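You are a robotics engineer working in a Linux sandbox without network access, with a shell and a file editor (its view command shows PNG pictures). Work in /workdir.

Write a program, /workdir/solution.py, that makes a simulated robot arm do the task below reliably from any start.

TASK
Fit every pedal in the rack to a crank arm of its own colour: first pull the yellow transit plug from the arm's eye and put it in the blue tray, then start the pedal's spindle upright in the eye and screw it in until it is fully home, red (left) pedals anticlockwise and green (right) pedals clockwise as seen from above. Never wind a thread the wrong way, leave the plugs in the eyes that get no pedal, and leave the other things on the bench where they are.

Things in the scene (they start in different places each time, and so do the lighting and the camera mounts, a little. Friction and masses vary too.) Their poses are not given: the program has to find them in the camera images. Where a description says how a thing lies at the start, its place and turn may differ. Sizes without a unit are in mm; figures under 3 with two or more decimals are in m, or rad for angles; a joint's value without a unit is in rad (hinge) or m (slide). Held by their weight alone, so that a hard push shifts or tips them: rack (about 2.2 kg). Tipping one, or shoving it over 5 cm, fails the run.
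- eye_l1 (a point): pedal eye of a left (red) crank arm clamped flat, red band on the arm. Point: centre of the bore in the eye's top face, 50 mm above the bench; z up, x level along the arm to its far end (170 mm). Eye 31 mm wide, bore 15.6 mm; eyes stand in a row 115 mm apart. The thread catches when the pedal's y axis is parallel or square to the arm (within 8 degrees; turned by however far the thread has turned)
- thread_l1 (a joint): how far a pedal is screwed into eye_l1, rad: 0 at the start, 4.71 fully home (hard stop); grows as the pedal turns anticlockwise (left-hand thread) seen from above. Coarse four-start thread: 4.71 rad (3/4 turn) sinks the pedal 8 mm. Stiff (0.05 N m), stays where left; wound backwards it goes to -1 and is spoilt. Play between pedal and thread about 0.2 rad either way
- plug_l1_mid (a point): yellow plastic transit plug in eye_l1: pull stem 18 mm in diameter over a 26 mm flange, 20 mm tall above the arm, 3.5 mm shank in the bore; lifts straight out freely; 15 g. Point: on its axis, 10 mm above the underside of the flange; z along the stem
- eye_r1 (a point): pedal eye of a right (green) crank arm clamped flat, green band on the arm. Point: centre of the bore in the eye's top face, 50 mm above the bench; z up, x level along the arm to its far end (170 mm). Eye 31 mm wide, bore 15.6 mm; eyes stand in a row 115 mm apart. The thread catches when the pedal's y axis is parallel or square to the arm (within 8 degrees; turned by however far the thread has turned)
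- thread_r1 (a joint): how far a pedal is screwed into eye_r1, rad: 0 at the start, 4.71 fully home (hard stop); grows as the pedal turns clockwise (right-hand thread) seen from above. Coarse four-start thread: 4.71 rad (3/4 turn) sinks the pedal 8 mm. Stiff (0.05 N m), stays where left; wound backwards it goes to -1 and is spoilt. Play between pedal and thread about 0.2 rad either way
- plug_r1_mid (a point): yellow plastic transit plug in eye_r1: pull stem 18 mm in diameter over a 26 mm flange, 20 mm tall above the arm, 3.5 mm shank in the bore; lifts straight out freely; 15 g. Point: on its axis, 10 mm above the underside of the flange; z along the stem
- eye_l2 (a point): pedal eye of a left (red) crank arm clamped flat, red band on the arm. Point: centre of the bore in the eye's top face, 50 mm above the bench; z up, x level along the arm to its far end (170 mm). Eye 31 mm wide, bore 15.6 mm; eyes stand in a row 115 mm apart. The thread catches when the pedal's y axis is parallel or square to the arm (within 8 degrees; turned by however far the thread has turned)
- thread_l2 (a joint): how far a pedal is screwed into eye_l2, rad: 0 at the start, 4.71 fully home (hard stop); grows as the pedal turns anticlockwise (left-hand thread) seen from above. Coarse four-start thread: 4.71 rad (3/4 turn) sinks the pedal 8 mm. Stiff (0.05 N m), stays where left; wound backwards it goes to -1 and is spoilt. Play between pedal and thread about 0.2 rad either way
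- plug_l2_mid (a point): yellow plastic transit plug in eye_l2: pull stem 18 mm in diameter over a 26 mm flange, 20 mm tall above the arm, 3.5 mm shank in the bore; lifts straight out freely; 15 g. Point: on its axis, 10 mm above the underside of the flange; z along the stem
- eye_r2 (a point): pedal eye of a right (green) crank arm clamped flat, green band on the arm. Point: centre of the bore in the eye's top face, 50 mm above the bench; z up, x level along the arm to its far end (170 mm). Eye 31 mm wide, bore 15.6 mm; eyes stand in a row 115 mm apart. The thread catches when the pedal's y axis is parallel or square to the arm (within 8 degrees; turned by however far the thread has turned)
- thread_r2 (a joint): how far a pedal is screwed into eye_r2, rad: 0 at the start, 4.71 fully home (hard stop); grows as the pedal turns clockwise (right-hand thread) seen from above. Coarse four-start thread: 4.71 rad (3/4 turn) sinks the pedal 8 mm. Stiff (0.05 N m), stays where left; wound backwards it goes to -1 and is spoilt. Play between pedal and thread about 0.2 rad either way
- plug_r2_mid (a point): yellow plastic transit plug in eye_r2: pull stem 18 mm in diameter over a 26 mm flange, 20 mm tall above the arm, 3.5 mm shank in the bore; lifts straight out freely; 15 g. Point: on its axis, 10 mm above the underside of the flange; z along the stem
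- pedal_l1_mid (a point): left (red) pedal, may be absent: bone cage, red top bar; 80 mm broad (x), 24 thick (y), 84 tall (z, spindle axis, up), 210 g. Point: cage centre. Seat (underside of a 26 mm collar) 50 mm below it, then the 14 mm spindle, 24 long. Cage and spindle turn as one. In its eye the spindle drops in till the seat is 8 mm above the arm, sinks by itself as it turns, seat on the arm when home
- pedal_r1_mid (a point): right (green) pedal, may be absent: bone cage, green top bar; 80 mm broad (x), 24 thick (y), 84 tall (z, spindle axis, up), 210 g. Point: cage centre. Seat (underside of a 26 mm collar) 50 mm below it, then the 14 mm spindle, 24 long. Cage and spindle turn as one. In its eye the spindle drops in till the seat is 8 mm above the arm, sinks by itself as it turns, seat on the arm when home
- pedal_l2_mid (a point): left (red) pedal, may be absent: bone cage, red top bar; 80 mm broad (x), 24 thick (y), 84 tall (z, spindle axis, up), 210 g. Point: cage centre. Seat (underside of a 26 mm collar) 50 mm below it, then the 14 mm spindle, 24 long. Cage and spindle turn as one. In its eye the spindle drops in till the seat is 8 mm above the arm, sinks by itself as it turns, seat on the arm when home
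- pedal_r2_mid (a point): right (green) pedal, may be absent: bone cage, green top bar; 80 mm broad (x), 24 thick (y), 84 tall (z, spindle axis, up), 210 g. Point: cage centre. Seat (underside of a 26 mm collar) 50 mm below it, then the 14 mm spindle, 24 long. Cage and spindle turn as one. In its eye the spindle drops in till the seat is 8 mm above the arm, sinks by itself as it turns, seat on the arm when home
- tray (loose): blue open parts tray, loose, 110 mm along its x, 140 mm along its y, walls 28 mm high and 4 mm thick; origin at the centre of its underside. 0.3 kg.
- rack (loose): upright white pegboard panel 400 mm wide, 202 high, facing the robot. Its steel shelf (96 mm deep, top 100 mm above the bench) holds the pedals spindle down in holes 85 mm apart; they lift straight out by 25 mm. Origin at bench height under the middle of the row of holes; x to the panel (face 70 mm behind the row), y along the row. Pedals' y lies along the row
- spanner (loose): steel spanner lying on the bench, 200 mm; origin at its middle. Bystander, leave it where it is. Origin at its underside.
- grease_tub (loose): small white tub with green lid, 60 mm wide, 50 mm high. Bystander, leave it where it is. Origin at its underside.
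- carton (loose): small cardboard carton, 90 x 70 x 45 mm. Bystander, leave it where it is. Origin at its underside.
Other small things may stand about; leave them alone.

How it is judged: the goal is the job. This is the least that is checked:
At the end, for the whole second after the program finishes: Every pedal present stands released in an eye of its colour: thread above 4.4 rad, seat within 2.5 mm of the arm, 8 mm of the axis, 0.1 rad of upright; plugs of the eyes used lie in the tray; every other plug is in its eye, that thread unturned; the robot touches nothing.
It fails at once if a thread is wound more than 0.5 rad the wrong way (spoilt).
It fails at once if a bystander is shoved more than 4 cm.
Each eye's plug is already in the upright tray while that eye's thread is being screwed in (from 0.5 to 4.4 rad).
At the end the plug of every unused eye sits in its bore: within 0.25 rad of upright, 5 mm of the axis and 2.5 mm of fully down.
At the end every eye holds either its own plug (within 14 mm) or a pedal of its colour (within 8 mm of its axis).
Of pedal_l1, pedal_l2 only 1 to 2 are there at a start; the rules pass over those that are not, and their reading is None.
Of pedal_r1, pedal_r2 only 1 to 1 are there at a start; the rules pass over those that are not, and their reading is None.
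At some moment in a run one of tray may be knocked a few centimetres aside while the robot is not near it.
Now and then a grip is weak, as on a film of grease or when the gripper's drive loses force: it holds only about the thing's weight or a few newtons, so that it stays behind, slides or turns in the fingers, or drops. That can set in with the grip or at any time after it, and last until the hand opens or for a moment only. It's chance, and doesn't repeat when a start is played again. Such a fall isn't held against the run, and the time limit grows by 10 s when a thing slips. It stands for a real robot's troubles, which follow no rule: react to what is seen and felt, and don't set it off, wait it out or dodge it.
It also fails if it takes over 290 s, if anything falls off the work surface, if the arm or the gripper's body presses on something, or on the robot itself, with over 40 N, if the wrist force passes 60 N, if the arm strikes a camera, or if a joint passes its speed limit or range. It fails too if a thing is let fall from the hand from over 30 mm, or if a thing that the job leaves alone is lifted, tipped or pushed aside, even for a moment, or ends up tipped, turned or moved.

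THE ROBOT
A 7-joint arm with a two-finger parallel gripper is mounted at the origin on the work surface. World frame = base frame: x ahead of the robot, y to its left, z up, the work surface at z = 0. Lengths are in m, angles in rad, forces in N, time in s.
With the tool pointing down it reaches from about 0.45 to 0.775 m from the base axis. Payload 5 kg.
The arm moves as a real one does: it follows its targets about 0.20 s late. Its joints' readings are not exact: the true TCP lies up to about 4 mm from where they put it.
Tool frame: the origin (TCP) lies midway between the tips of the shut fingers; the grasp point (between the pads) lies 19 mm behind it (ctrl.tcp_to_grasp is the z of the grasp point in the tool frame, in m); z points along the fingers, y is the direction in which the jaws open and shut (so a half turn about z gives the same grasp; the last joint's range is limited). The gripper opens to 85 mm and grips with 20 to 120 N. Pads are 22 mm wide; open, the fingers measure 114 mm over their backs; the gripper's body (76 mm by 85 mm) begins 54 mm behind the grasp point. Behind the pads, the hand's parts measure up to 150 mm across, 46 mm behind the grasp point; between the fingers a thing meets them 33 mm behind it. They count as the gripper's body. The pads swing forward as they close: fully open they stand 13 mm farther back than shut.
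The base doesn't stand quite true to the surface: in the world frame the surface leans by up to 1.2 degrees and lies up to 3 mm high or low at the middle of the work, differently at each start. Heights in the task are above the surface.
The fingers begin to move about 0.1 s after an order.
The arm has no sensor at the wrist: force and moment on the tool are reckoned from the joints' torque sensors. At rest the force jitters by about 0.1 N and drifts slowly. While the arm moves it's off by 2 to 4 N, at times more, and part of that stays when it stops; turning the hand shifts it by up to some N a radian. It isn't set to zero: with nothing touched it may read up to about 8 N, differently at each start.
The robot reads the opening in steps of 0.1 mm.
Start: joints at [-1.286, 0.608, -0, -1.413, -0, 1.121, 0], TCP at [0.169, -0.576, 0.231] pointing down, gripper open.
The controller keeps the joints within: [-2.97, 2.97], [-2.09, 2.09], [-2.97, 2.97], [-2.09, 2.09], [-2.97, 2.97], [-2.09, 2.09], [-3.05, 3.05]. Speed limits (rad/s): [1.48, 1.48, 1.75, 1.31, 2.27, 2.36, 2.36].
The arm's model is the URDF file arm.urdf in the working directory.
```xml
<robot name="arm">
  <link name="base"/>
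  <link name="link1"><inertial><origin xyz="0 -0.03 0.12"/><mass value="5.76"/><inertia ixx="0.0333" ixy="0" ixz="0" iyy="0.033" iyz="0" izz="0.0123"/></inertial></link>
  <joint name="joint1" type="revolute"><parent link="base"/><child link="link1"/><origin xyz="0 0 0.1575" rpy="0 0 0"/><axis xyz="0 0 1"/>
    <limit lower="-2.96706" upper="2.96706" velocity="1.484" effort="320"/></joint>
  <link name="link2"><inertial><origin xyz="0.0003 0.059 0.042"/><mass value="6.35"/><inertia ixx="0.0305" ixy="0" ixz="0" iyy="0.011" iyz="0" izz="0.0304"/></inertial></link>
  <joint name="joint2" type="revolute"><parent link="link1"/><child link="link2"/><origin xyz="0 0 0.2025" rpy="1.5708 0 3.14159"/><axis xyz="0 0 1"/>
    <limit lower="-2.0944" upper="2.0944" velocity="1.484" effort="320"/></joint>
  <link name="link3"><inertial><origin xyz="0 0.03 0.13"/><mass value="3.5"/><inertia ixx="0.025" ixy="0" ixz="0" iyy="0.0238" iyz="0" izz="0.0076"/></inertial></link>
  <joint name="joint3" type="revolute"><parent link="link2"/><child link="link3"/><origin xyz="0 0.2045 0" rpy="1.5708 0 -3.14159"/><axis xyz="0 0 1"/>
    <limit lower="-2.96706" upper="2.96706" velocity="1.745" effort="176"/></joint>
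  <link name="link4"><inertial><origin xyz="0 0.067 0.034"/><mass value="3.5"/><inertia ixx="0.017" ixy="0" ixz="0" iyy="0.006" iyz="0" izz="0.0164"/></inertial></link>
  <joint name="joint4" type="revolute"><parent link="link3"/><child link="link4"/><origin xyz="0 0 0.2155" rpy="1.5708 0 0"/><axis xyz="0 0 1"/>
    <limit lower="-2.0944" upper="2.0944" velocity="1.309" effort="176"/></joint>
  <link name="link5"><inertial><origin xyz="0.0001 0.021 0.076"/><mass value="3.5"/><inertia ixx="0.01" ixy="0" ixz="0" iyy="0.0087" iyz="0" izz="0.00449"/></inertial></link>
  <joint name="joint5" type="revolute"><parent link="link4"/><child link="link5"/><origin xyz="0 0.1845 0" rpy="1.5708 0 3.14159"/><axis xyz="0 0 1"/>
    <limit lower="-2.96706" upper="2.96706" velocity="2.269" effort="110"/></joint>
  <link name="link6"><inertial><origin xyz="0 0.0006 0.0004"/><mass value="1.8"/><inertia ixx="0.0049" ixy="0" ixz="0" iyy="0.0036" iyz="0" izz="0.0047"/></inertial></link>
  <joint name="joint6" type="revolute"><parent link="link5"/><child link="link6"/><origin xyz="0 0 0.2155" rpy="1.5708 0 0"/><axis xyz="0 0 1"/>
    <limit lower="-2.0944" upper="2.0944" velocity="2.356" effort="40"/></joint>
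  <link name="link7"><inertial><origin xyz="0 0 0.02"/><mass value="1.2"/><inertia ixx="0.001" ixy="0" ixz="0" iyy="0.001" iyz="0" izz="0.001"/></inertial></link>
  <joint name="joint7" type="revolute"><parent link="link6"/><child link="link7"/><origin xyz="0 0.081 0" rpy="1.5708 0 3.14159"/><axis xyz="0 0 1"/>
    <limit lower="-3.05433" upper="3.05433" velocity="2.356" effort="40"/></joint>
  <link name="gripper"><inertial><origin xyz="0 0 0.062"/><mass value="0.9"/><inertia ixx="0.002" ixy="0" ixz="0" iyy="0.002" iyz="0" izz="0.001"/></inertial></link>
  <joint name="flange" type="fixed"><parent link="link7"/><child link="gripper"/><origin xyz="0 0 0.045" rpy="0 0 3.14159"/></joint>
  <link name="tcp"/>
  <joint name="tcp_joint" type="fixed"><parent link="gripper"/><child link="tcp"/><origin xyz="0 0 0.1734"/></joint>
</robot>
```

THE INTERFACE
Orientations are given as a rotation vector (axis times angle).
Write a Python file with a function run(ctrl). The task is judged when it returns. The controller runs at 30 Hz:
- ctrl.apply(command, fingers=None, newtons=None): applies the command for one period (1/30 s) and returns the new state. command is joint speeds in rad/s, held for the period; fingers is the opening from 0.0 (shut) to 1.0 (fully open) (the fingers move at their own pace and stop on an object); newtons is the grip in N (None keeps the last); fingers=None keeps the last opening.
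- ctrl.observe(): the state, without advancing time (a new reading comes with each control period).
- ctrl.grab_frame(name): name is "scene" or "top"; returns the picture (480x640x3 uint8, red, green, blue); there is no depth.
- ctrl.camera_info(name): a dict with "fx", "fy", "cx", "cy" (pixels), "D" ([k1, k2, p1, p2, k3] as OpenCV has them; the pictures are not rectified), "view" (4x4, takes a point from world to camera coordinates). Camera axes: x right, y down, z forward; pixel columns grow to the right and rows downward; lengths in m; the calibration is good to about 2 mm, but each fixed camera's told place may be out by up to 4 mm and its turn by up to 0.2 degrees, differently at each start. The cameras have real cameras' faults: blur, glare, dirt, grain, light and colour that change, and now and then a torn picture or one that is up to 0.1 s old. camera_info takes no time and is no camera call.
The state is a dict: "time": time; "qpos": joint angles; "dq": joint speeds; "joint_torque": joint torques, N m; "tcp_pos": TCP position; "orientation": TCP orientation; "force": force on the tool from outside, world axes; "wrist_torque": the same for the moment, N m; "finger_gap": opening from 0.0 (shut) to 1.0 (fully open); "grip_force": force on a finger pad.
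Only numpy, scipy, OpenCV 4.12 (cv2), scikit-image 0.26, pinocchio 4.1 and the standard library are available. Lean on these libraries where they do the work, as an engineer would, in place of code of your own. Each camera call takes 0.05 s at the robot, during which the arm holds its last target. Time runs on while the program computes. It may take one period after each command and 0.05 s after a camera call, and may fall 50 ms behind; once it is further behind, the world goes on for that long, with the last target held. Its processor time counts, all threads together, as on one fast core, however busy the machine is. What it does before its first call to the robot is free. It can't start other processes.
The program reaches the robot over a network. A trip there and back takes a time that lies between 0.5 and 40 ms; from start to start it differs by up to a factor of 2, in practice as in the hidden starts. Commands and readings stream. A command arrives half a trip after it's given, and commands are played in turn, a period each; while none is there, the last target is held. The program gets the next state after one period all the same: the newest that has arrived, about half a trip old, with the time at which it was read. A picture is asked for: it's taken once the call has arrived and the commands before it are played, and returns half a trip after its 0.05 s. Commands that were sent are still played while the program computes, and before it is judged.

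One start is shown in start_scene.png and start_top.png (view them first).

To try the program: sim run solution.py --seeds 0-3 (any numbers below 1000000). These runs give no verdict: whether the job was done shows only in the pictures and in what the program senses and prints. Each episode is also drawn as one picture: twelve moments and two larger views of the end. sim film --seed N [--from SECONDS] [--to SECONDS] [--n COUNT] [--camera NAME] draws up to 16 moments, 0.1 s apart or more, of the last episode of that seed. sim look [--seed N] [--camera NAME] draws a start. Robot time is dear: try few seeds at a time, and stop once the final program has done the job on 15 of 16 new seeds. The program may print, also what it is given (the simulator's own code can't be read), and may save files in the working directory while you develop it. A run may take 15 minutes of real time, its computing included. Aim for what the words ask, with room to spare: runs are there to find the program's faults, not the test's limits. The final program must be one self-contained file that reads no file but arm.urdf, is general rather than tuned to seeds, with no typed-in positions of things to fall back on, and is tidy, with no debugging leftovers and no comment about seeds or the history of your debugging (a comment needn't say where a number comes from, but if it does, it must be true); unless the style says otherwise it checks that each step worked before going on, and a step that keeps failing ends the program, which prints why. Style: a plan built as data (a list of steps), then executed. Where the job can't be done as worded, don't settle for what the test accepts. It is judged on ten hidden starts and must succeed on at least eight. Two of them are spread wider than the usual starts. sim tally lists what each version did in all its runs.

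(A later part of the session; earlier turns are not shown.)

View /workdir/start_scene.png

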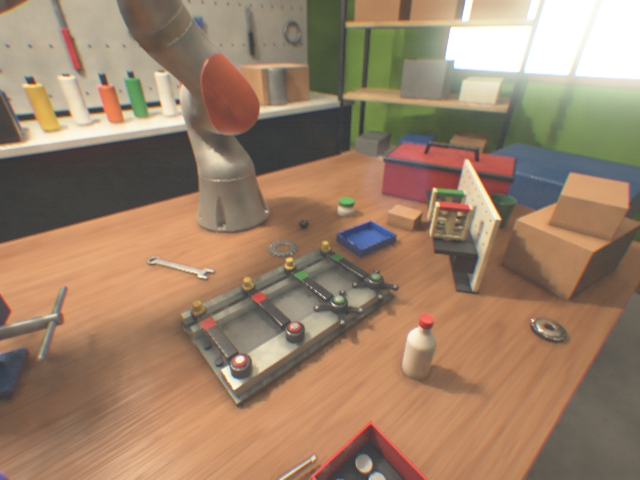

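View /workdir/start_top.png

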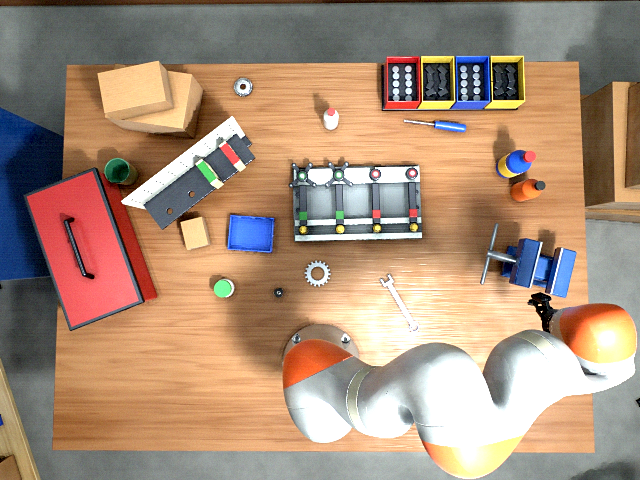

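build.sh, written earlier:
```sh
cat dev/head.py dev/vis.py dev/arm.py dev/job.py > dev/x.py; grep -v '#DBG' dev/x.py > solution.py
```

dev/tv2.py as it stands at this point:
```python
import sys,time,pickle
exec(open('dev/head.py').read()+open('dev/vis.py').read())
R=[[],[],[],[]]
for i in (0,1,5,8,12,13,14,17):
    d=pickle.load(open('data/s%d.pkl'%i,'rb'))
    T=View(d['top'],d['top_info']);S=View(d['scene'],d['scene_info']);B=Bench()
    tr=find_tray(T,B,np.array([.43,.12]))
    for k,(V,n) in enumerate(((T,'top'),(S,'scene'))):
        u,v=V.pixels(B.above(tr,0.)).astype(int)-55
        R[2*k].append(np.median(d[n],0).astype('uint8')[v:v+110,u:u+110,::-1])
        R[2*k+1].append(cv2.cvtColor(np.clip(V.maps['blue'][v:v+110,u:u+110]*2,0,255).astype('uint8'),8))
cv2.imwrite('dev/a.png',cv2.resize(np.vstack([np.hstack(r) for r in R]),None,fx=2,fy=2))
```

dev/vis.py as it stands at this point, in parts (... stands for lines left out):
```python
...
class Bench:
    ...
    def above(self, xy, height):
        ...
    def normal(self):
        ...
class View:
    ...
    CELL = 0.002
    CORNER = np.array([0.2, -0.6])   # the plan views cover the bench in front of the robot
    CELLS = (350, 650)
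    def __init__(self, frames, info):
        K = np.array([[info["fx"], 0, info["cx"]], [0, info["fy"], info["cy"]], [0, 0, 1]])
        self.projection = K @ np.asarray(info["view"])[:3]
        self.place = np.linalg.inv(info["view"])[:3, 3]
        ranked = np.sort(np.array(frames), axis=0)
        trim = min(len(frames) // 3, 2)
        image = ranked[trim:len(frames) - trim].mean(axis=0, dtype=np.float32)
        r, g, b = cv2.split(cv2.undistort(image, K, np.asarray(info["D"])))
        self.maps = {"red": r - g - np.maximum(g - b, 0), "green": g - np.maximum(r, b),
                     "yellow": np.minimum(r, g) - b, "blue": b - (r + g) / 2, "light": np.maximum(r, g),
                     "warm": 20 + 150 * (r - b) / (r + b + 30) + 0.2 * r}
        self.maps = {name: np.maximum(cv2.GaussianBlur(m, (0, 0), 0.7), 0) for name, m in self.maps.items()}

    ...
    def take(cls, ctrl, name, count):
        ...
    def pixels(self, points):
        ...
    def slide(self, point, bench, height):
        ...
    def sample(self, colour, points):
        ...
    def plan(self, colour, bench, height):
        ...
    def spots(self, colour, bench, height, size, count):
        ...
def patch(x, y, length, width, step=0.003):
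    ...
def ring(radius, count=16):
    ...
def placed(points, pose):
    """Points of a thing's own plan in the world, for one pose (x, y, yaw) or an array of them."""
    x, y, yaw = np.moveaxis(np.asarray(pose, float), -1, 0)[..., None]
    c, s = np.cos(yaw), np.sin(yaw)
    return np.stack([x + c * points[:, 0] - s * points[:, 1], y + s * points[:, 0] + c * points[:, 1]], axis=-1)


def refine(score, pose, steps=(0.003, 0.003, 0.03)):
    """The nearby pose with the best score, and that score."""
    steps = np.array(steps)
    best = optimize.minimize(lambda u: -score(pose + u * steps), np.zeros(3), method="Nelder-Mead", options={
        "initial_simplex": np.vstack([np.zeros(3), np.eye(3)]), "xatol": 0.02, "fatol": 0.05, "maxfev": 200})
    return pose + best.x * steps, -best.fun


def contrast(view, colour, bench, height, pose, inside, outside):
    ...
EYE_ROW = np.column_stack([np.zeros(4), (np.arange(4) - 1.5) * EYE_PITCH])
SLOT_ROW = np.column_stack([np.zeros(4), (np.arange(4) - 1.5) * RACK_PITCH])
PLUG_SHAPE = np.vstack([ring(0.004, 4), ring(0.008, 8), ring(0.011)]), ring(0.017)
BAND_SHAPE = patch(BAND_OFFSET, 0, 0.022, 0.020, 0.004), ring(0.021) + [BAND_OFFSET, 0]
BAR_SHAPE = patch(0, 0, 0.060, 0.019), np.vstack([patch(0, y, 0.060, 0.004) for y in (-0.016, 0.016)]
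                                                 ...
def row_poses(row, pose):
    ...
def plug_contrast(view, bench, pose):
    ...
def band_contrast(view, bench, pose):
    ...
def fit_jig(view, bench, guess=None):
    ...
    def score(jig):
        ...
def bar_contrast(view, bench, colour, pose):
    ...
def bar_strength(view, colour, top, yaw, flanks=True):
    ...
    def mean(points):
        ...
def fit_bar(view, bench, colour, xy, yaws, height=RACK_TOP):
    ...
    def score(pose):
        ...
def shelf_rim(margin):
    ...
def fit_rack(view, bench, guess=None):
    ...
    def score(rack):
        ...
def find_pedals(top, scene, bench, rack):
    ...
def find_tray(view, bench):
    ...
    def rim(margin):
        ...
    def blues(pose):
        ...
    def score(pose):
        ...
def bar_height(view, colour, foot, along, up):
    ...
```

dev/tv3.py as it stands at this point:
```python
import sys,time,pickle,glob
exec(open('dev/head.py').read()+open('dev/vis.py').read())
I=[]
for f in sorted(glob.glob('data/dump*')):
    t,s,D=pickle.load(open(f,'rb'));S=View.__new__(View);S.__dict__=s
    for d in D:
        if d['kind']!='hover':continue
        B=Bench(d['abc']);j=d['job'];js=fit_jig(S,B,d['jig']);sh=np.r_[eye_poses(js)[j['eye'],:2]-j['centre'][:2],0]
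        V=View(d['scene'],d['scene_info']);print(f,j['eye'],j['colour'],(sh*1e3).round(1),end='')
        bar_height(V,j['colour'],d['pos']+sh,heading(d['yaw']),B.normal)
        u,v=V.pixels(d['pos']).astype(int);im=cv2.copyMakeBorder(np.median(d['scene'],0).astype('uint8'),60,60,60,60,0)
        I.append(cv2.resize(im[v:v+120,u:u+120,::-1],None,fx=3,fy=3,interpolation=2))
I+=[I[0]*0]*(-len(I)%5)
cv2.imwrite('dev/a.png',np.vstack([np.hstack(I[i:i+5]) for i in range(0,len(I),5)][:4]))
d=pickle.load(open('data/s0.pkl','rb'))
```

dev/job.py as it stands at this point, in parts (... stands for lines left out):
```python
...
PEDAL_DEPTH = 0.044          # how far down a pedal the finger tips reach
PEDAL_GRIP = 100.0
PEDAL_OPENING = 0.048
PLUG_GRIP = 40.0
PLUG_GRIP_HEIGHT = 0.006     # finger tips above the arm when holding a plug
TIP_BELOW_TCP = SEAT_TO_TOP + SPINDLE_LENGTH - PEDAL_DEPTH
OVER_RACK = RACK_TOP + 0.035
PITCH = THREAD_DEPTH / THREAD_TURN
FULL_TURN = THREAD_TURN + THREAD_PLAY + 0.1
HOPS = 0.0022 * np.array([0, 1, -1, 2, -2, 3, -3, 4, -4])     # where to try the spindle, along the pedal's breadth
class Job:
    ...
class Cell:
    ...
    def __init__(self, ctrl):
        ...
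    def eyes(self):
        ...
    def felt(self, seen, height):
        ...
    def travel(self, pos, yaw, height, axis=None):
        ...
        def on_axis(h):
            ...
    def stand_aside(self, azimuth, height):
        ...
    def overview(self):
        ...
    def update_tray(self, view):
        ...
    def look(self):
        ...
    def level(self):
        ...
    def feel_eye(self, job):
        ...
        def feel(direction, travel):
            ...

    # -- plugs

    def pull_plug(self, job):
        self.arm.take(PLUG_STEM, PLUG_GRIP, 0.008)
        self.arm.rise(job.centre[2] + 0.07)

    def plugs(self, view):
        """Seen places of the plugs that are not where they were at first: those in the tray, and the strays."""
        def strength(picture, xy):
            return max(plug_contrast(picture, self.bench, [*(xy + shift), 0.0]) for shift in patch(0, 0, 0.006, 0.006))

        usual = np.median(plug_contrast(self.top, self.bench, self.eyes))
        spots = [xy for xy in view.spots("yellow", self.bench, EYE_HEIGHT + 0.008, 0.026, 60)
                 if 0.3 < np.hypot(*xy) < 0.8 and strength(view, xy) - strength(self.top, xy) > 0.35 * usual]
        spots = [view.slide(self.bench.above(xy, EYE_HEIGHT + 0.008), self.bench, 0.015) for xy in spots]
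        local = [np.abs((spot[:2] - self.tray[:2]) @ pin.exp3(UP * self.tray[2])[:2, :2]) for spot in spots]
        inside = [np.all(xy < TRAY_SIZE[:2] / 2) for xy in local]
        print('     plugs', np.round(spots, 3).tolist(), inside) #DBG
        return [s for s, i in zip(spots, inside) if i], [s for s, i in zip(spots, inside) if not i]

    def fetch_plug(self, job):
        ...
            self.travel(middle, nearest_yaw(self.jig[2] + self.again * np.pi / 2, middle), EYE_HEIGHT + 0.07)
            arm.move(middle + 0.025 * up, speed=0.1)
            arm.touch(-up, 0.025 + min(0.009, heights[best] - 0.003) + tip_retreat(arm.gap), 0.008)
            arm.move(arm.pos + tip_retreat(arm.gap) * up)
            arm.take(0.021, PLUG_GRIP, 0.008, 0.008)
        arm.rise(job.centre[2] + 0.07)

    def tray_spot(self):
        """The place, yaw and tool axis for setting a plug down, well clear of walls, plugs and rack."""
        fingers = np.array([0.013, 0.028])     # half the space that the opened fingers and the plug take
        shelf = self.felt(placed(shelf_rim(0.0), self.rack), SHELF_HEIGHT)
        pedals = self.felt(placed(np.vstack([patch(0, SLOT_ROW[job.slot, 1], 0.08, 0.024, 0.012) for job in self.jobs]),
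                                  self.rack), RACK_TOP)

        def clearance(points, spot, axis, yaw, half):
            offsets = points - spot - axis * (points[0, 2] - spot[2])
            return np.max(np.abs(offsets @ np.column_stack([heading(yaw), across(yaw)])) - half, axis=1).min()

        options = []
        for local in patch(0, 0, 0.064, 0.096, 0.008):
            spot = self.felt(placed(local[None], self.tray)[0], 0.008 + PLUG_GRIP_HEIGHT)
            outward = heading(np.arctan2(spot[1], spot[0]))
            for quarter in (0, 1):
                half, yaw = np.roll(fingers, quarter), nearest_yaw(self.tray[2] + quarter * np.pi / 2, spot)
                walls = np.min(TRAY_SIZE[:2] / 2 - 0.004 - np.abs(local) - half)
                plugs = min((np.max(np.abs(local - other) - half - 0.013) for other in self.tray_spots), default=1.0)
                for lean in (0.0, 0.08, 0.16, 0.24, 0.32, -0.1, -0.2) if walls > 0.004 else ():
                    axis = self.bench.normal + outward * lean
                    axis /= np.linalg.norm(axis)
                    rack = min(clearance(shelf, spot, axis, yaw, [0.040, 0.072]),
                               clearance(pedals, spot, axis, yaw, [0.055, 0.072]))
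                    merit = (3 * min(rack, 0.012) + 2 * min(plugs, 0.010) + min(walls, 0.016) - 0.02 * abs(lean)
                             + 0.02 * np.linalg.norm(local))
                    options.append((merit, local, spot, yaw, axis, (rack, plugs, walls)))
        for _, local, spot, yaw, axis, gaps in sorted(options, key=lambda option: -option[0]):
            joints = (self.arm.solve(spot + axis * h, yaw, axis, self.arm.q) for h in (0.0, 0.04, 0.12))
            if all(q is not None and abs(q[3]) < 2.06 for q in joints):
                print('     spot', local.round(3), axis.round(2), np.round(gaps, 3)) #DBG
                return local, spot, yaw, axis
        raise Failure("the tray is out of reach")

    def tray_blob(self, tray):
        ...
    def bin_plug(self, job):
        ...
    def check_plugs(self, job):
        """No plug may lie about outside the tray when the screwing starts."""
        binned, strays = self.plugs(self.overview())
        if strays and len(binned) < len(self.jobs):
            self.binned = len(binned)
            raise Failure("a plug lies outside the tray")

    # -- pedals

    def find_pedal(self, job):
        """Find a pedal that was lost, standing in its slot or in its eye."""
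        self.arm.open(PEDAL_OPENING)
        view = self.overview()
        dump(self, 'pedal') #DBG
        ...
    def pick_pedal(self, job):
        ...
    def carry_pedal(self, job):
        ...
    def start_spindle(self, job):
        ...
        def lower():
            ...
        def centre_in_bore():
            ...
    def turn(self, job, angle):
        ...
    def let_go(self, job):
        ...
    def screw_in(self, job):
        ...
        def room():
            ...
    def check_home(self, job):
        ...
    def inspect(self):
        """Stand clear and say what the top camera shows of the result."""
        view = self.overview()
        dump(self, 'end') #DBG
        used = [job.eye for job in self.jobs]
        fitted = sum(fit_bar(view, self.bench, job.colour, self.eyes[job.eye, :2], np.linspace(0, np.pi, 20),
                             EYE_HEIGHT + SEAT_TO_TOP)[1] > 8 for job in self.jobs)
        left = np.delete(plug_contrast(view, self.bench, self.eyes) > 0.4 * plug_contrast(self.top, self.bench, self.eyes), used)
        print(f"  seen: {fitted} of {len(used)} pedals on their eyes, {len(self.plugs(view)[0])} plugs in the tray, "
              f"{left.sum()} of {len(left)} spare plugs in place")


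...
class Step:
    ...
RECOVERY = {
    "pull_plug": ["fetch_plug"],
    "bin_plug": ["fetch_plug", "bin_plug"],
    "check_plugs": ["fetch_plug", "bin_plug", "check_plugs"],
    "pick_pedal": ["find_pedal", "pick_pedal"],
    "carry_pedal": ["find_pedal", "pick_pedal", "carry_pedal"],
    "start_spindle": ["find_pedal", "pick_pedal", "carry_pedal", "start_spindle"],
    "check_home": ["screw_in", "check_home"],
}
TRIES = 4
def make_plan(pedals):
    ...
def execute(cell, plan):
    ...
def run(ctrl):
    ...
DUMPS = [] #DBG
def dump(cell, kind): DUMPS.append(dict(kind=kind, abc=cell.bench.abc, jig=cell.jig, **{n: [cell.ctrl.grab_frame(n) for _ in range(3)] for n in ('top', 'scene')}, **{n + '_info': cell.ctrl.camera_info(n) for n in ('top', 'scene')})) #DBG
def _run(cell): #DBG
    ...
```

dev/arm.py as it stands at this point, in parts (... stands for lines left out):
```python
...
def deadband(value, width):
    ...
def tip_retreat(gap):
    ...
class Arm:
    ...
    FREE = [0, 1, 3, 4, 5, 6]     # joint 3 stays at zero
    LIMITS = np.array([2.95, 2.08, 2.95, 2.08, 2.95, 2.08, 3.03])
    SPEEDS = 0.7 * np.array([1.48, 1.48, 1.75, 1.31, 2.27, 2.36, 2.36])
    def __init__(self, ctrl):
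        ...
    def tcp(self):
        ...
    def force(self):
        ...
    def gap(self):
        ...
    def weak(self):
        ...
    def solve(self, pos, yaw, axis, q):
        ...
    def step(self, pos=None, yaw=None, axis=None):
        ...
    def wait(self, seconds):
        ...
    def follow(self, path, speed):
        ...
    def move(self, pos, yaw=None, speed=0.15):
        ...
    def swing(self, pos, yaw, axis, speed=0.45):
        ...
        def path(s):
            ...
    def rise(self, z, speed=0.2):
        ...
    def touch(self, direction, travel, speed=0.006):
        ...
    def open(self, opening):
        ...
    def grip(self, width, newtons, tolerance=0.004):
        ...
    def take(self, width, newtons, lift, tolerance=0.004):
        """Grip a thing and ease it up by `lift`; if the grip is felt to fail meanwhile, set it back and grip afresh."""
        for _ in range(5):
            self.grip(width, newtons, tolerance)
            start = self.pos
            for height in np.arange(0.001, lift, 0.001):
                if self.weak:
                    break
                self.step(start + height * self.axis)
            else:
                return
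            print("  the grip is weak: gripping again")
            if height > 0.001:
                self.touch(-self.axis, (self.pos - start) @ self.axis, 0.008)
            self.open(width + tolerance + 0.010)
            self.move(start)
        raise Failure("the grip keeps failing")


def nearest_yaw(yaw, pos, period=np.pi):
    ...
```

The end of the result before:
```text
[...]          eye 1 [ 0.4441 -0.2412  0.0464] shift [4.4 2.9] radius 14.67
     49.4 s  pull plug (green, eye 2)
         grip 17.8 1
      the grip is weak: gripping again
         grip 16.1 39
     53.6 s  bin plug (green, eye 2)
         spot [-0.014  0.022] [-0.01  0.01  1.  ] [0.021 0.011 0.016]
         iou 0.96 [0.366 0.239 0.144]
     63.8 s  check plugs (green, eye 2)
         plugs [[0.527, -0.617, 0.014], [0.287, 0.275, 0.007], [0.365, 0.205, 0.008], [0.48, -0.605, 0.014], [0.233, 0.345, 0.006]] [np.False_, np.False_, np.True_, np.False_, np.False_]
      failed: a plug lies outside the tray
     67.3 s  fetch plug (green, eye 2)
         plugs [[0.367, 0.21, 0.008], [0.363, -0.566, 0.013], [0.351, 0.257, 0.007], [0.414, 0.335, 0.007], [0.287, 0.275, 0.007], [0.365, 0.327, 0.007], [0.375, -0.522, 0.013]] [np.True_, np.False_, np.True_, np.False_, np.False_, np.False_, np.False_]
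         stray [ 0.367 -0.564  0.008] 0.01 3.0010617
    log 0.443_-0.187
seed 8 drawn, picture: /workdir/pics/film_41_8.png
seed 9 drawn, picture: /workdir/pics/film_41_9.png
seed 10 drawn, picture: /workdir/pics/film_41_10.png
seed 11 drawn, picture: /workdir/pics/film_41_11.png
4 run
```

```bash
cd /workdir; python3 - <<'E'
s=open('dev/vis.py').read()
s+='''def yellow_spot(view, points):
    """How much yellower a plug-sized spot is than nearly all round it, for each of some points."""
    uv = view.pixels(points)[..., None, :]
    scale = (view.focal / np.linalg.norm(points - view.place, axis=-1))[..., None, None]
    inner, outer = (ndimage.map_coordinates(view.maps["yellow"], np.moveaxis(uv + scale * shape, -1, 0)[::-1], order=1)
                    for shape in (np.vstack([ring(0.003, 4), ring(0.007, 8)]), ring(0.022)))
    return inner.mean(axis=-1) - np.percentile(outer, 85, axis=-1)


def plugs_in_tray(view, bench, tray):
    """Places of the plugs in the tray, in its own frame."""
    xs, ys = (np.arange(-size / 2 + 0.008, size / 2 - 0.007, 0.002) for size in TRAY_SIZE[:2])
    floor = np.stack(np.meshgrid(xs, ys), axis=-1)
    yellow = view.sample("yellow", bench.above(placed(floor.reshape(-1, 2), tray), 0.016)).reshape(floor.shape[:2])
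    peaks = peak_local_max(ndimage.gaussian_filter(yellow, 2.5), 8, threshold_abs=6, threshold_rel=0.3,
                           exclude_border=1, p_norm=2)
    return list(floor[tuple(peaks.T)])


def find_stray(views, first_views, bench, scene_shift):
    """Seen place and height of a plug that both cameras show where they showed none at first, or None."""
    (top, scene), (first_top, first_scene) = views, first_views
    heights = np.arange(0.010, 0.075, 0.003)
    best, stray = 15, None
    for xy in top.spots("yellow", bench, 0.02, 0.026, 300):
        ray = np.array([top.slide(bench.above(xy, 0.02), bench, height) for height in heights])
        from_top = yellow_spot(top, ray[0]) - max(yellow_spot(first_top, ray[0]), 0)
        if from_top > best and 0.3 < np.hypot(*xy) < 0.8:
            from_scene = yellow_spot(scene, ray + scene_shift) - np.maximum(yellow_spot(first_scene, ray + scene_shift), 0)
            i = np.argmax(from_scene)
            print('     cand', xy, round(from_top), round(from_scene[i]), heights[i].round(3)) #DBG
            yield min(from_top, from_scene[i]), ray[i], heights[i]


'''
s=s.replace("def find_stray(","def new_plugs(").replace('"""Seen place and height of a plug that both cameras show where they showed none at first, or None."""','"""Seen places and heights of plugs that both cameras show where they showed none at first, the clearest first."""')
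s=s.replace("    best, stray = 15, None\n","    found = []\n").replace("from_top > best","from_top > 10").replace("            yield min(from_top, from_scene[i]), ray[i], heights[i]\n","""            if from_scene[i] > 20:
                found.append((from_top + from_scene[i], ray[i], heights[i]))
    return [plug[1:] for plug in sorted(found, key=lambda plug: -plug[0])]
""")
s=s.replace('''        self.place = np.linalg.inv(info["view"])[:3, 3]''','''        self.place, self.focal = np.linalg.inv(info["view"])[:3, 3], info["fx"]''')
open('dev/vis.py','w').write(s)
E
sed -i 's/^from scipy.*/&\nfrom skimage.feature import peak_local_max/' dev/head.py
cat > dev/tv5.py <<'E'
import sys,time,pickle,glob
exec(open('dev/head.py').read()+open('dev/vis.py').read())
I=[]
for f in sorted(glob.glob('data/dump*')):
    t,s,D=pickle.load(open(f,'rb'));S=View.__new__(View);S.__dict__=s;T=View.__new__(View);T.__dict__=t
    for d in D:
        if d['kind']=='hover':continue
        V=[View(d[n],d[n+'_info']) for n in ('top','scene')]
        for a,b in zip((T,S),V): a.place=b.place;a.focal=b.focal
        B=Bench(d['abc']);sh=np.r_[fit_jig(S,B,d['jig'])[:2]-d['jig'][:2],0];tr=find_tray(V[0],B)
        print(f,d['kind'],np.round(plugs_in_tray(V[0],B,tr),3).tolist(),tr.round(3));t0=time.time()
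        print('   ',[(p.round(3),h.round(3)) for p,h in new_plugs(V,(T,S),B,sh)],round(time.time()-t0,2))
        if '0.437' in f or '0.443' in f: I.append(np.hstack([np.median(d[n],0).astype('uint8')[80:400,100:540,::-1] for n in ('top','scene')]))
cv2.imwrite('dev/a.png',np.vstack([I[0],I[-1]]))
E
python3 dev/tv5.py
```

View /workdir/dev/a.png

```text
data/dump_0.424_-0.293.pkl end [[-0.007, -0.032], [-0.025, -0.006], [0.001, 0.032]] [ 0.505  0.007 -0.303]
     cand [0.516 0.038] 125 75 0.025
     cand [ 0.49  -0.022] 132 59 0.016
     cand [0.48  0.008] 129 69 0.028
     cand [ 0.45  -0.242] 21 1 0.061
     cand [ 0.48  -0.128] 17 1 0.01
     cand [ 0.472 -0.264] 28 -2 0.022
     cand [0.664 0.116] 17 -4 0.043
    [(array([0.515, 0.038, 0.023]), np.float64(0.025)), (array([0.479, 0.008, 0.025]), np.float64(0.028)), (array([ 0.49 , -0.022,  0.013]), np.float64(0.016))] 0.14
data/dump_0.437_-0.289.pkl plug [[0.003, -0.03], [0.029, -0.034], [-0.007, 0.026]] [0.443 0.    0.095]
     cand [ 0.516 -0.066] 10 68 0.07
     cand [ 0.374 -0.056] 17 -3 0.031
     cand [0.516 0.198] 14 -19 0.025
     cand [ 0.6   -0.066] 13 0 0.073
     cand [ 0.514 -0.022] 12 -11 0.061
     cand [0.458 0.088] 11 0 0.04
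     cand [ 0.45  -0.028] 33 45 0.016
     cand [0.308 0.212] 15 0 0.055
     cand [0.378 0.38 ] 10 -7 0.067
     cand [0.434 0.026] 33 61 0.028
     cand [ 0.472 -0.03 ] 33 67 0.031
     cand [0.554 0.072] 11 -1 0.049
     cand [0.538 0.452] 11 0 0.073
     cand [0.406 0.628] 11 1 0.061
     cand [0.318 0.536] 13 1 0.052
     cand [0.678 0.172] 13 -9 0.064
     cand [0.398 0.176] 10 -2 0.016
     cand [ 0.446 -0.076] 17 0 0.046
     cand [ 0.48 -0.12] 10 11 0.061
    [(array([ 0.471, -0.03 ,  0.028]), np.float64(0.031)), (array([0.434, 0.026, 0.025]), np.float64(0.028)), (array([ 0.45 , -0.028,  0.013]), np.float64(0.016)), (array([ 0.511, -0.063,  0.066]), np.float64(0.07))] 0.14
data/dump_0.437_-0.289.pkl plug [[0.003, -0.03], [0.029, -0.036], [-0.007, 0.026]] [0.443 0.001 0.092]
     cand [ 0.518 -0.068] 13 69 0.07
     cand [ 0.706 -0.284] 12 0 0.052
     cand [ 0.71  -0.246] 12 0 0.037
     cand [ 0.592 -0.066] 12 0 0.067
     cand [0.576 0.396] 15 -22 0.073
     cand [ 0.45  -0.028] 35 46 0.016
     cand [0.504 0.144] 10 0 0.07
     cand [0.356 0.61 ] 18 -15 0.073
     cand [0.512 0.608] 20 0 0.061
     cand [0.256 0.572] 13 1 0.07
     cand [0.356 0.496] 11 1 0.073
     cand [0.434 0.026] 27 61 0.028
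     cand [ 0.472 -0.03 ] 33 67 0.031
     cand [0.656 0.45 ] 14 0 0.019
     cand [0.412 0.354] 14 1 0.022
     cand [0.428 0.514] 13 -2 0.031
     cand [0.356 0.55 ] 10 -1 0.01
     cand [ 0.448 -0.078] 18 0 0.049
     cand [0.234 0.54 ] 13 -14 0.025
     cand [ 0.33  -0.362] 11 1 0.07
    [(array([ 0.471, -0.03 ,  0.028]), np.float64(0.031)), (array([0.434, 0.026, 0.025]), np.float64(0.028)), (array([ 0.513, -0.065,  0.066]), np.float64(0.07)), (array([ 0.45 , -0.028,  0.013]), np.float64(0.016))] 0.14
data/dump_0.437_-0.289.pkl plug [[0.015, -0.032], [-0.005, 0.024]] [0.461 0.004 0.031]
     cand [ 0.478 -0.028] 23 73 0.022
     cand [ 0.65  -0.232] 11 0 0.058
     cand [0.516 0.198] 11 -18 0.028
     cand [ 0.39  -0.388] 11 0 0.07
     cand [ 0.402 -0.512] 13 0 0.028
     cand [0.422 0.52 ] 14 -4 0.019
     cand [0.454 0.03 ] 34 64 0.028
     cand [0.268 0.568] 11 0 0.073
     cand [0.542 0.438] 10 -20 0.073
     cand [ 0.452 -0.074] 23 -10 0.013
     cand [ 0.318 -0.052] 10 0 0.061
     cand [ 0.494 -0.076] 14 -4 0.01
     cand [ 0.472 -0.6  ] 12 0 0.01
    [(array([0.454, 0.03 , 0.024]), np.float64(0.028)), (array([ 0.478, -0.028,  0.018]), np.float64(0.022))] 0.13
data/dump_0.437_-0.289.pkl plug [[0.017, -0.032], [-0.007, 0.024]] [0.461 0.004 0.031]
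     cand [ 0.534 -0.068] 12 68 0.07
     cand [ 0.478 -0.028] 22 73 0.022
     cand [0.454 0.028] 43 59 0.028
     cand [ 0.406 -0.518] 13 0 0.073
     cand [0.486 0.09 ] 13 0 0.07
     cand [0.428 0.634] 11 -6 0.019
     cand [ 0.474 -0.074] 22 0 0.052
     cand [0.452 0.646] 10 3 0.061
     cand [0.75  0.238] 11 1 0.034
     cand [ 0.69  -0.018] 15 -2 0.013
     cand [ 0.48  -0.122] 13 8 0.058
     cand [0.544 0.462] 10 -1 0.028
    [(array([0.454, 0.028, 0.024]), np.float64(0.028)), (array([ 0.478, -0.028,  0.018]), np.float64(0.022)), (array([ 0.529, -0.065,  0.066]), np.float64(0.07))] 0.13
data/dump_0.443_-0.187.pkl plug [[-0.005, -0.03], [-0.013, 0.02]] [0.366 0.239 0.146]
     cand [0.366 0.208] 52 51 0.022
     cand [0.35  0.256] 44 49 0.016
    [(array([0.366, 0.208, 0.015]), np.float64(0.022)), (array([0.35 , 0.257, 0.008]), np.float64(0.016))] 0.09
data/dump_0.451_-0.227.pkl end [[-0.001, 0.03], [0.023, -0.008], [0.009, -0.04]] [0.417 0.152 0.214]
     cand [0.408 0.182] 85 75 0.016
     cand [0.44 0.15] 84 76 0.046
     cand [0.432 0.116] 81 59 0.022
     cand [ 0.488 -0.296] 24 3 0.07
     cand [ 0.48  -0.166] 12 9 0.067
    [(array([0.408, 0.182, 0.011]), np.float64(0.016)), (array([0.438, 0.147, 0.042]), np.float64(0.046)), (array([0.432, 0.116, 0.018]), np.float64(0.022))] 0.1
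data/dump_0.456_-0.262.pkl plug [] [ 0.437  0.088 -0.122]
     cand [ 0.47  -0.092] 12 5 0.073
    [] 0.08
data/dump_0.468_-0.260.pkl end [[-0.001, -0.034]] [0.422 0.107 0.094]
     cand [0.424 0.074] 114 58 0.025
     cand [0.584 0.144] 42 -5 0.013
     cand [ 0.514 -0.214] 18 -2 0.04
    [(array([0.424, 0.074, 0.025]), np.float64(0.025))] 0.13
data/dump_0.473_-0.259.pkl end [[-0.013, -0.05], [-0.015, 0.014]] [0.457 0.192 0.227]
     cand [0.44  0.202] 72 57 0.031
     cand [0.454 0.142] 75 39 0.031
     cand [0.642 0.12 ] 28 -8 0.04
     cand [ 0.486 -0.324] 12 -2 0.058
     cand [0.608 0.202] 27 0 0.052
     cand [ 0.46  -0.318] 13 -2 0.073
    [(array([0.44 , 0.2  , 0.032]), np.float64(0.031)), (array([0.454, 0.141, 0.031]), np.float64(0.031))] 0.09
data/dump_0.475_-0.129.pkl end [[-0.021, -0.022], [-0.013, -0.048]] [ 0.467  0.242 -0.01 ]
     cand [0.446 0.218] 101 85 0.019
     cand [0.452 0.196] 89 94 0.028
     cand [ 0.518 -0.07 ] 19 -2 0.022
     cand [ 0.524 -0.208] 19 2 0.073
    [(array([0.446, 0.218, 0.016]), np.float64(0.019)), (array([0.452, 0.195, 0.025]), np.float64(0.028))] 0.08
data/dump_0.503_-0.274.pkl end [[0.003, -0.038], [-0.013, -0.008], [-0.021, 0.02]] [ 0.517  0.073 -0.241]
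     cand [0.512 0.036] 61 60 0.025
     cand [0.5   0.098] 59 29 0.034
     cand [0.504 0.07 ] 49 22 0.028
     cand [ 0.524 -0.454] 14 1 0.064
     cand [0.534 0.36 ] 21 -1 0.034
    [(array([0.511, 0.036, 0.022]), np.float64(0.025)), (array([0.499, 0.097, 0.032]), np.float64(0.034)), (array([0.503, 0.07 , 0.026]), np.float64(0.028))] 0.08
```

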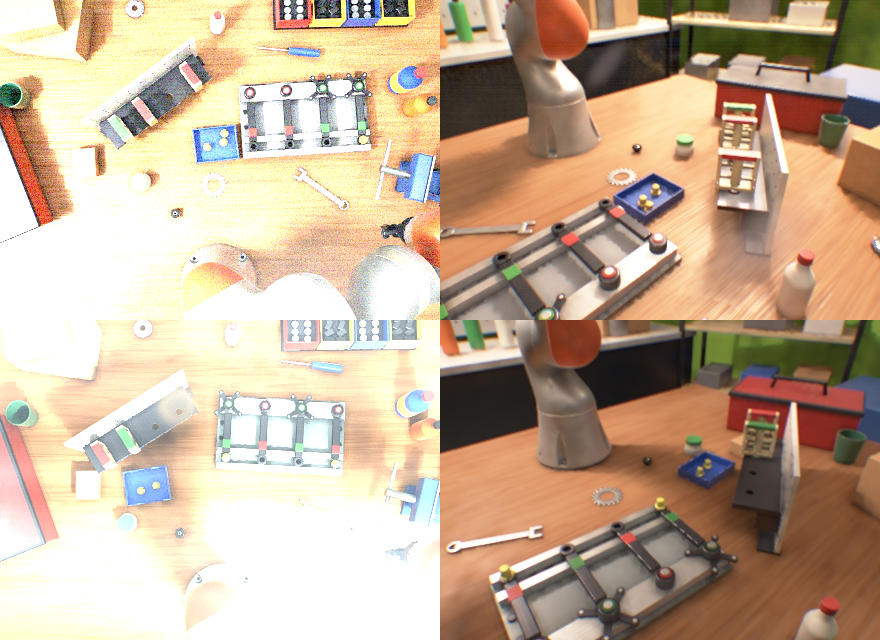

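```bash
cd /workdir; python3 - <<'E'
s=open('dev/vis.py').read()
s=s.replace("from_top > 10","from_top > 20")
open('dev/vis.py','w').write(s)
s=open('dev/job.py').read()
a=s.index('    def plugs(');b=s.index('    def tray_spot')
s=s[:a]+'''    def stray_plug(self, top, scene):
        """The middle of a plug that lies outside the tray, and whether it is on the jig; or None."""
        shift = np.r_[self.scene_eyes[:, :2].mean(axis=0) - self.jig[:2], 0]
        for point, height in new_plugs((top, scene), (self.top, self.scene), self.bench, shift):
            low = top.slide(point, self.bench, 0.013)
            if not covers(self.tray, low, TRAY_SIZE[:2] / 2):
                on_jig = covers(self.jig + np.r_[0.078 * heading(self.jig[2])[:2], 0], point, [0.118, 0.205])
                return (self.felt(point, height) if on_jig else self.felt(low, 0.013)), on_jig
        return None

    def fetch_plug(self, job):
        """Take hold of a plug that was lost: still in its eye, or fallen somewhere."""
        arm, up = self.arm, self.bench.normal
        arm.open(0.050)
        top, scene = self.overview(), View.take(self.ctrl, "scene", 5)
        dump(self, 'plug') #DBG

        def in_eye(top, scene):
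            return (plug_contrast(top, self.bench, self.eyes[job.eye])
                    + plug_contrast(scene, self.bench, self.scene_eyes[job.eye]))

        if in_eye(top, scene) > 0.5 * in_eye(self.top, self.scene):
            middle, depth, yaw = job.centre + 0.010 * up, 0.010 - PLUG_GRIP_HEIGHT, self.jig[2]
        elif stray := self.stray_plug(top, scene):
            middle, on_jig = stray
            height = (middle - self.bench.above(middle, 0.0))[2]
            depth = min(0.018, height - 0.004) if on_jig and height < EYE_HEIGHT else 0.009
            yaw = self.jig[2] + self.again * np.pi / 2
            print('     stray', stray) #DBG
        else:
            spots = plugs_in_tray(top, self.bench, self.tray)
            if len(spots) <= self.binned:
                raise Failure("the lost plug is nowhere to be seen")
            self.tray_spots, self.binned = spots, len(spots)
            return
        outward = heading(np.arctan2(middle[1], middle[0]))
        axis = up + outward * max(0.435 - np.hypot(*middle[:2]), 0.0) / 0.28     # lean in to reach near the base
        axis /= np.linalg.norm(axis)
        self.travel(middle, nearest_yaw(yaw, middle), EYE_HEIGHT + 0.07, axis)
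        arm.move(middle + 0.020 * axis, speed=0.1)
        if arm.touch(-axis, 0.020 + depth, 0.008) is not None:
            arm.move(arm.pos + tip_retreat(arm.gap) * axis)
        arm.take(0.021, PLUG_GRIP, 0.008, 0.008)
        arm.rise(job.centre[2] + 0.07)

'''+s[b:]
a=s.index('        binned, strays = self.plugs(self.overview())');b=s.index('    # -- pedals')
s=s[:a]+'''        top = self.overview()
        seen = len(plugs_in_tray(top, self.bench, self.tray))
        print(f"  {seen} of {len(self.jobs)} plugs seen in the tray")
        if seen < len(self.jobs) and self.stray_plug(top, View.take(self.ctrl, "scene", 5)):
            self.binned = seen
            raise Failure("a plug lies outside the tray")

'''+s[b:]
s=s.replace('''        print(f"  seen: {fitted} of {len(used)} pedals on their eyes, {len(self.plugs(view)[0])} plugs in the tray, "
              f"{left.sum()} of {len(left)} spare plugs in place")''','''        print(f"  seen: {fitted} of {len(used)} pedals on their eyes, {left.sum()} of {len(left)} spare plugs in place, "
              f"{len(plugs_in_tray(view, self.bench, self.tray))} plugs in the tray")''')
s=s.replace('''        left = np.delete(plug_contrast(view, self.bench, self.eyes) > 0.4 * plug_contrast(self.top, self.bench, self.eyes), used)''','''        now, at_first = (plug_contrast(picture, self.bench, self.eyes) for picture in (view, self.top))
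        left = np.delete(now > 0.4 * at_first, used)''')
open('dev/job.py','w').write(s)
s=open('dev/vis.py').read()
s=s.replace('''def refine(''','''def covers(pose, point, half):
    """Whether a point lies over the rectangle with a given pose and half sides."""
    axes = np.array([heading(pose[2]), across(pose[2])])[:, :2]
    return np.all(np.abs(axes @ (point[:2] - pose[:2])) < half)


def refine(''')
open('dev/vis.py','w').write(s)
s=open('dev/arm.py').read()
s=s.replace('''            start = self.pos
            for height in np.arange(0.001, lift, 0.001):
                if self.weak:
                    break
                self.step(start + height * self.axis)
''','''            start, rest = self.pos, self.force
            for height in np.r_[np.arange(0, 0.0012, 0.0002), np.arange(0.0015, lift, 0.001)]:
                if self.weak:
                    break
                if (rest - self.force) @ self.axis > 25:
                    self.step(start)
                    self.open(width + tolerance + 0.010)
                    raise Failure("the thing in the fingers will not lift")
                self.step(start + height * self.axis)
''')
open('dev/arm.py','w').write(s)
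E
sh dev/build.sh
cat > dev/inj.py <<'E'

_n = Counter()
_bin, _pick, _screw, _pull = Cell.bin_plug, Cell.pick_pedal, Cell.screw_in, Cell.pull_plug
def pull(self, job):
    _n['pull'] += 1
    if _n['pull'] == 2:
        self.arm.open(.05); self.arm.rise(.12); raise Failure('INJECT plug left behind')
    _pull(self, job)
def binp(self, job):
    _n['bin'] += 1
    if _n['bin'] == 1:
        p = self.bench.above(job.centre + .09 * heading(self.jig[2]) + .057 * across(self.jig[2]), .045) if MODE else self.bench.above(self.eyes[3] + [0.0, .075, 0], .03)
        self.travel(p, self.arm.yaw, .12); self.arm.move(p); self.arm.touch(-UP, .02); self.arm.open(.04); self.arm.rise(.12)
        raise Failure('INJECT plug put aside')
    _bin(self, job)
def pick(self, job):
    _n['pick'] += 1
    top = self.felt(row_poses(SLOT_ROW, self.rack)[job.slot], RACK_TOP)
    if _n['pick'] == 1:
        job.pedal = (top + .005 * heading(self.rack[2]) + (.02 if MODE else 0) * UP, self.rack[2])
    if _n['pick'] == 2: raise Failure('INJECT pedal left behind')
    _pick(self, job)
def screw(self, job):
    _n['screw'] += 1
    if _n['screw'] == 2: job.to_turn -= 1.0
    _screw(self, job)
Cell.bin_plug, Cell.pick_pedal, Cell.screw_in, Cell.pull_plug = binp, pick, screw, pull
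E
(cat dev/x.py; echo MODE=0; cat dev/inj.py) > dev/y0.py; (cat dev/x.py; echo MODE=1; cat dev/inj.py) > dev/y1.py; sim run dev/y0.py --seeds 13; sim run dev/y1.py --seeds 14
```

```text
seed 13: ran (127.59 s, 2.53 s of it while the program computed)
  peaks (forces smoothed over 0.04 s; joint_speed as a share of its limit): {'wrist_N': 34.12, 'joint_speed': 0.69}
  printed:
      0.0 s  look
         votes [0 1 1 1] [  0.   0. 185.   0.] [  0.   0.   0. 107.]
      0.0 s  level
         bench [-0.0117  0.0053  0.0027]
     15.8 s  feel eye (red, eye 3)
         eye 2 [ 0.5112 -0.1633  0.0459] shift [-3.1  1.3] radius 14.67
     28.3 s  pull plug (red, eye 3)
         grip 16.1 39
     30.8 s  bin plug (red, eye 3)
      failed: INJECT plug put aside
     39.6 s  fetch plug (red, eye 3)
         cand [0.52  0.022] 63 51 0.019
         stray (array([0.51748989, 0.02342128, 0.00979419]), np.False_)
      failed: the tool ran into something
     48.1 s  fetch plug (red, eye 3)
         cand [0.52  0.024] 84 55 0.019
         stray (array([0.51748989, 0.02543022, 0.00980488]), np.False_)
         grip 15.2 39
     63.2 s  bin plug (red, eye 3)
         spot [-0.014 -0.022] [ 0.01 -0.01  1.  ] [0.043 1.    0.016]
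         iou 0.98 [0.427 0.088 0.262]
     76.3 s  feel eye (green, eye 4)
         eye 3 [ 0.5145 -0.0482  0.0464] shift [-3.8  1.5] radius 14.68
     87.7 s  pull plug (green, eye 4)
      failed: INJECT plug left behind
     88.6 s  fetch plug (green, eye 4)
         grip 16.1 39
    101.3 s  bin plug (green, eye 4)
         spot [ 0.023 -0.022] [-0.09 -0.02  1.  ] [0.015 0.011 0.015]
         iou 0.98 [0.427 0.088 0.262]
    112.1 s  check plugs (green, eye 4)
      2 of 2 plugs seen in the tray
    115.1 s  pick pedal (red, eye 3)
      failed: the tool ran into something
    119.2 s  find pedal (red, eye 3)
         refound [ 1.18075531e-04 -7.41055632e-03  1.71068368e+00] -0.1463359
         refound [0.02893011 0.00816233 0.01938706] 4.5866036
      failed: the pedal has fallen over, and this program cannot stand it up again
    122.6 s  find pedal (red, eye 3)
         refound [-0.00743809 -0.00428176  0.56378663] -0.14402008
         refound [0.02335861 0.0082499  0.01957938] 0.15519078
      failed: the pedal has fallen over, and this program cannot stand it up again
    123.5 s  find pedal (red, eye 3)
         refound [-0.009173   -0.00184272  0.09967616] -0.044709414
         refound [0.02605719 0.00820216 0.01992712] 0.19933446
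      failed: the pedal has fallen over, and this program cannot stand it up again
    124.4 s  find pedal (red, eye 3)
         refound [0.00988884 0.00465258 0.07562915] -2.8471305
         refound [0.02605698 0.00820706 0.0195524 ] -0.07908992
    Giving up: 'find pedal (red, eye 3)' failed 4 times; the pedal has fallen over, and this program cannot stand it up again.
    log 0.512_-0.222
seed 13 drawn, picture: /workdir/pics/film_42_13.png
1 run
seed 14: ran (193.14 s, 1.65 s of it while the program computed)
  peaks (forces smoothed over 0.04 s; joint_speed as a share of its limit): {'wrist_N': 19.83, 'joint_speed': 0.7}
  printed:
      0.0 s  look
         votes [0 0 1 1] [  0.   0. 251.   0.] [  0.   0.   0. 149.]
      0.0 s  level
         bench [ 0.0088 -0.0075 -0.0065]
     17.0 s  feel eye (red, eye 3)
         eye 2 [ 0.4587 -0.1931  0.049 ] shift [ 2.6 -0.5] radius 14.61
     31.7 s  pull plug (red, eye 3)
         grip 16.1 39
     34.2 s  bin plug (red, eye 3)
      failed: INJECT plug put aside
     40.7 s  fetch plug (red, eye 3)
         cand [ 0.542 -0.13 ] 80 94 0.028
         stray (array([ 0.54361384, -0.12979656,  0.02728812]), np.True_)
         grip 22.3 39
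     56.2 s  bin plug (red, eye 3)
         spot [-0.014 -0.022] [-0.01  0.01  1.  ] [0.024 1.    0.016]
         iou 0.98 [0.429 0.073 0.243]
     67.1 s  feel eye (green, eye 2)
         eye 1 [ 0.4651 -0.3081  0.0499] shift [ 3.  -0.7] radius 14.68
     78.9 s  pull plug (green, eye 2)
      failed: INJECT plug left behind
     79.8 s  fetch plug (green, eye 2)
         grip 16.1 39
     92.5 s  bin plug (green, eye 2)
         spot [-0.005  0.031] [-0.01  0.01  1.  ] [0.013 0.011 0.007]
         iou 0.97 [0.429 0.073 0.243]
    102.3 s  check plugs (green, eye 2)
      2 of 2 plugs seen in the tray
    105.5 s  pick pedal (red, eye 3)
         grip 22.1 98
         gave 0.2
    112.5 s  carry pedal (red, eye 3)
    114.9 s  start spindle (red, eye 3)
         bar 28.9 94
         depth -2.7
         depth -2.7
         depth 1.6
         plays [0.0054 0.0051]
         depth 13.3
    128.4 s  screw in (red, eye 3)
         offset [-0.4 -3.7  0. ] turn 4.1
         grip 23.3 95
         offset [0. 0. 0.] turn 0.91
    142.7 s  check home (red, eye 3)
      the seat is -0.0 mm above the arm
         proud -0.03
    146.4 s  pick pedal (green, eye 2)
      failed: INJECT pedal left behind
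    146.4 s  find pedal (green, eye 2)
         refound [ 2.84682386e-05 -3.78966093e-04  9.11394356e-03] 83.61032
    149.0 s  pick pedal (green, eye 2)
         grip 22.9 97
         gave 0.2
    156.9 s  carry pedal (green, eye 2)
    159.9 s  start spindle (green, eye 2)
         bar 44.2 56
         depth 16.2
    164.5 s  screw in (green, eye 2)
         offset [-0.  0.  0.] turn 4.01
    170.6 s  check home (green, eye 2)
      the seat is 1.3 mm above the arm
         proud 1.32
      failed: the pedal is not home
    174.1 s  screw in (green, eye 2)
         grip 23.3 95
         offset [-0.  0. -0.] turn 0.93
    183.7 s  check home (green, eye 2)
      the seat is -0.0 mm above the arm
         proud -0.03
    187.4 s  inspect
      seen: 2 of 2 pedals on their eyes, 2 of 2 spare plugs in place, 2 plugs in the tray
    Done.
    log 0.459_-0.250
seed 14 drawn, picture: /workdir/pics/film_43_14.png
1 run
```

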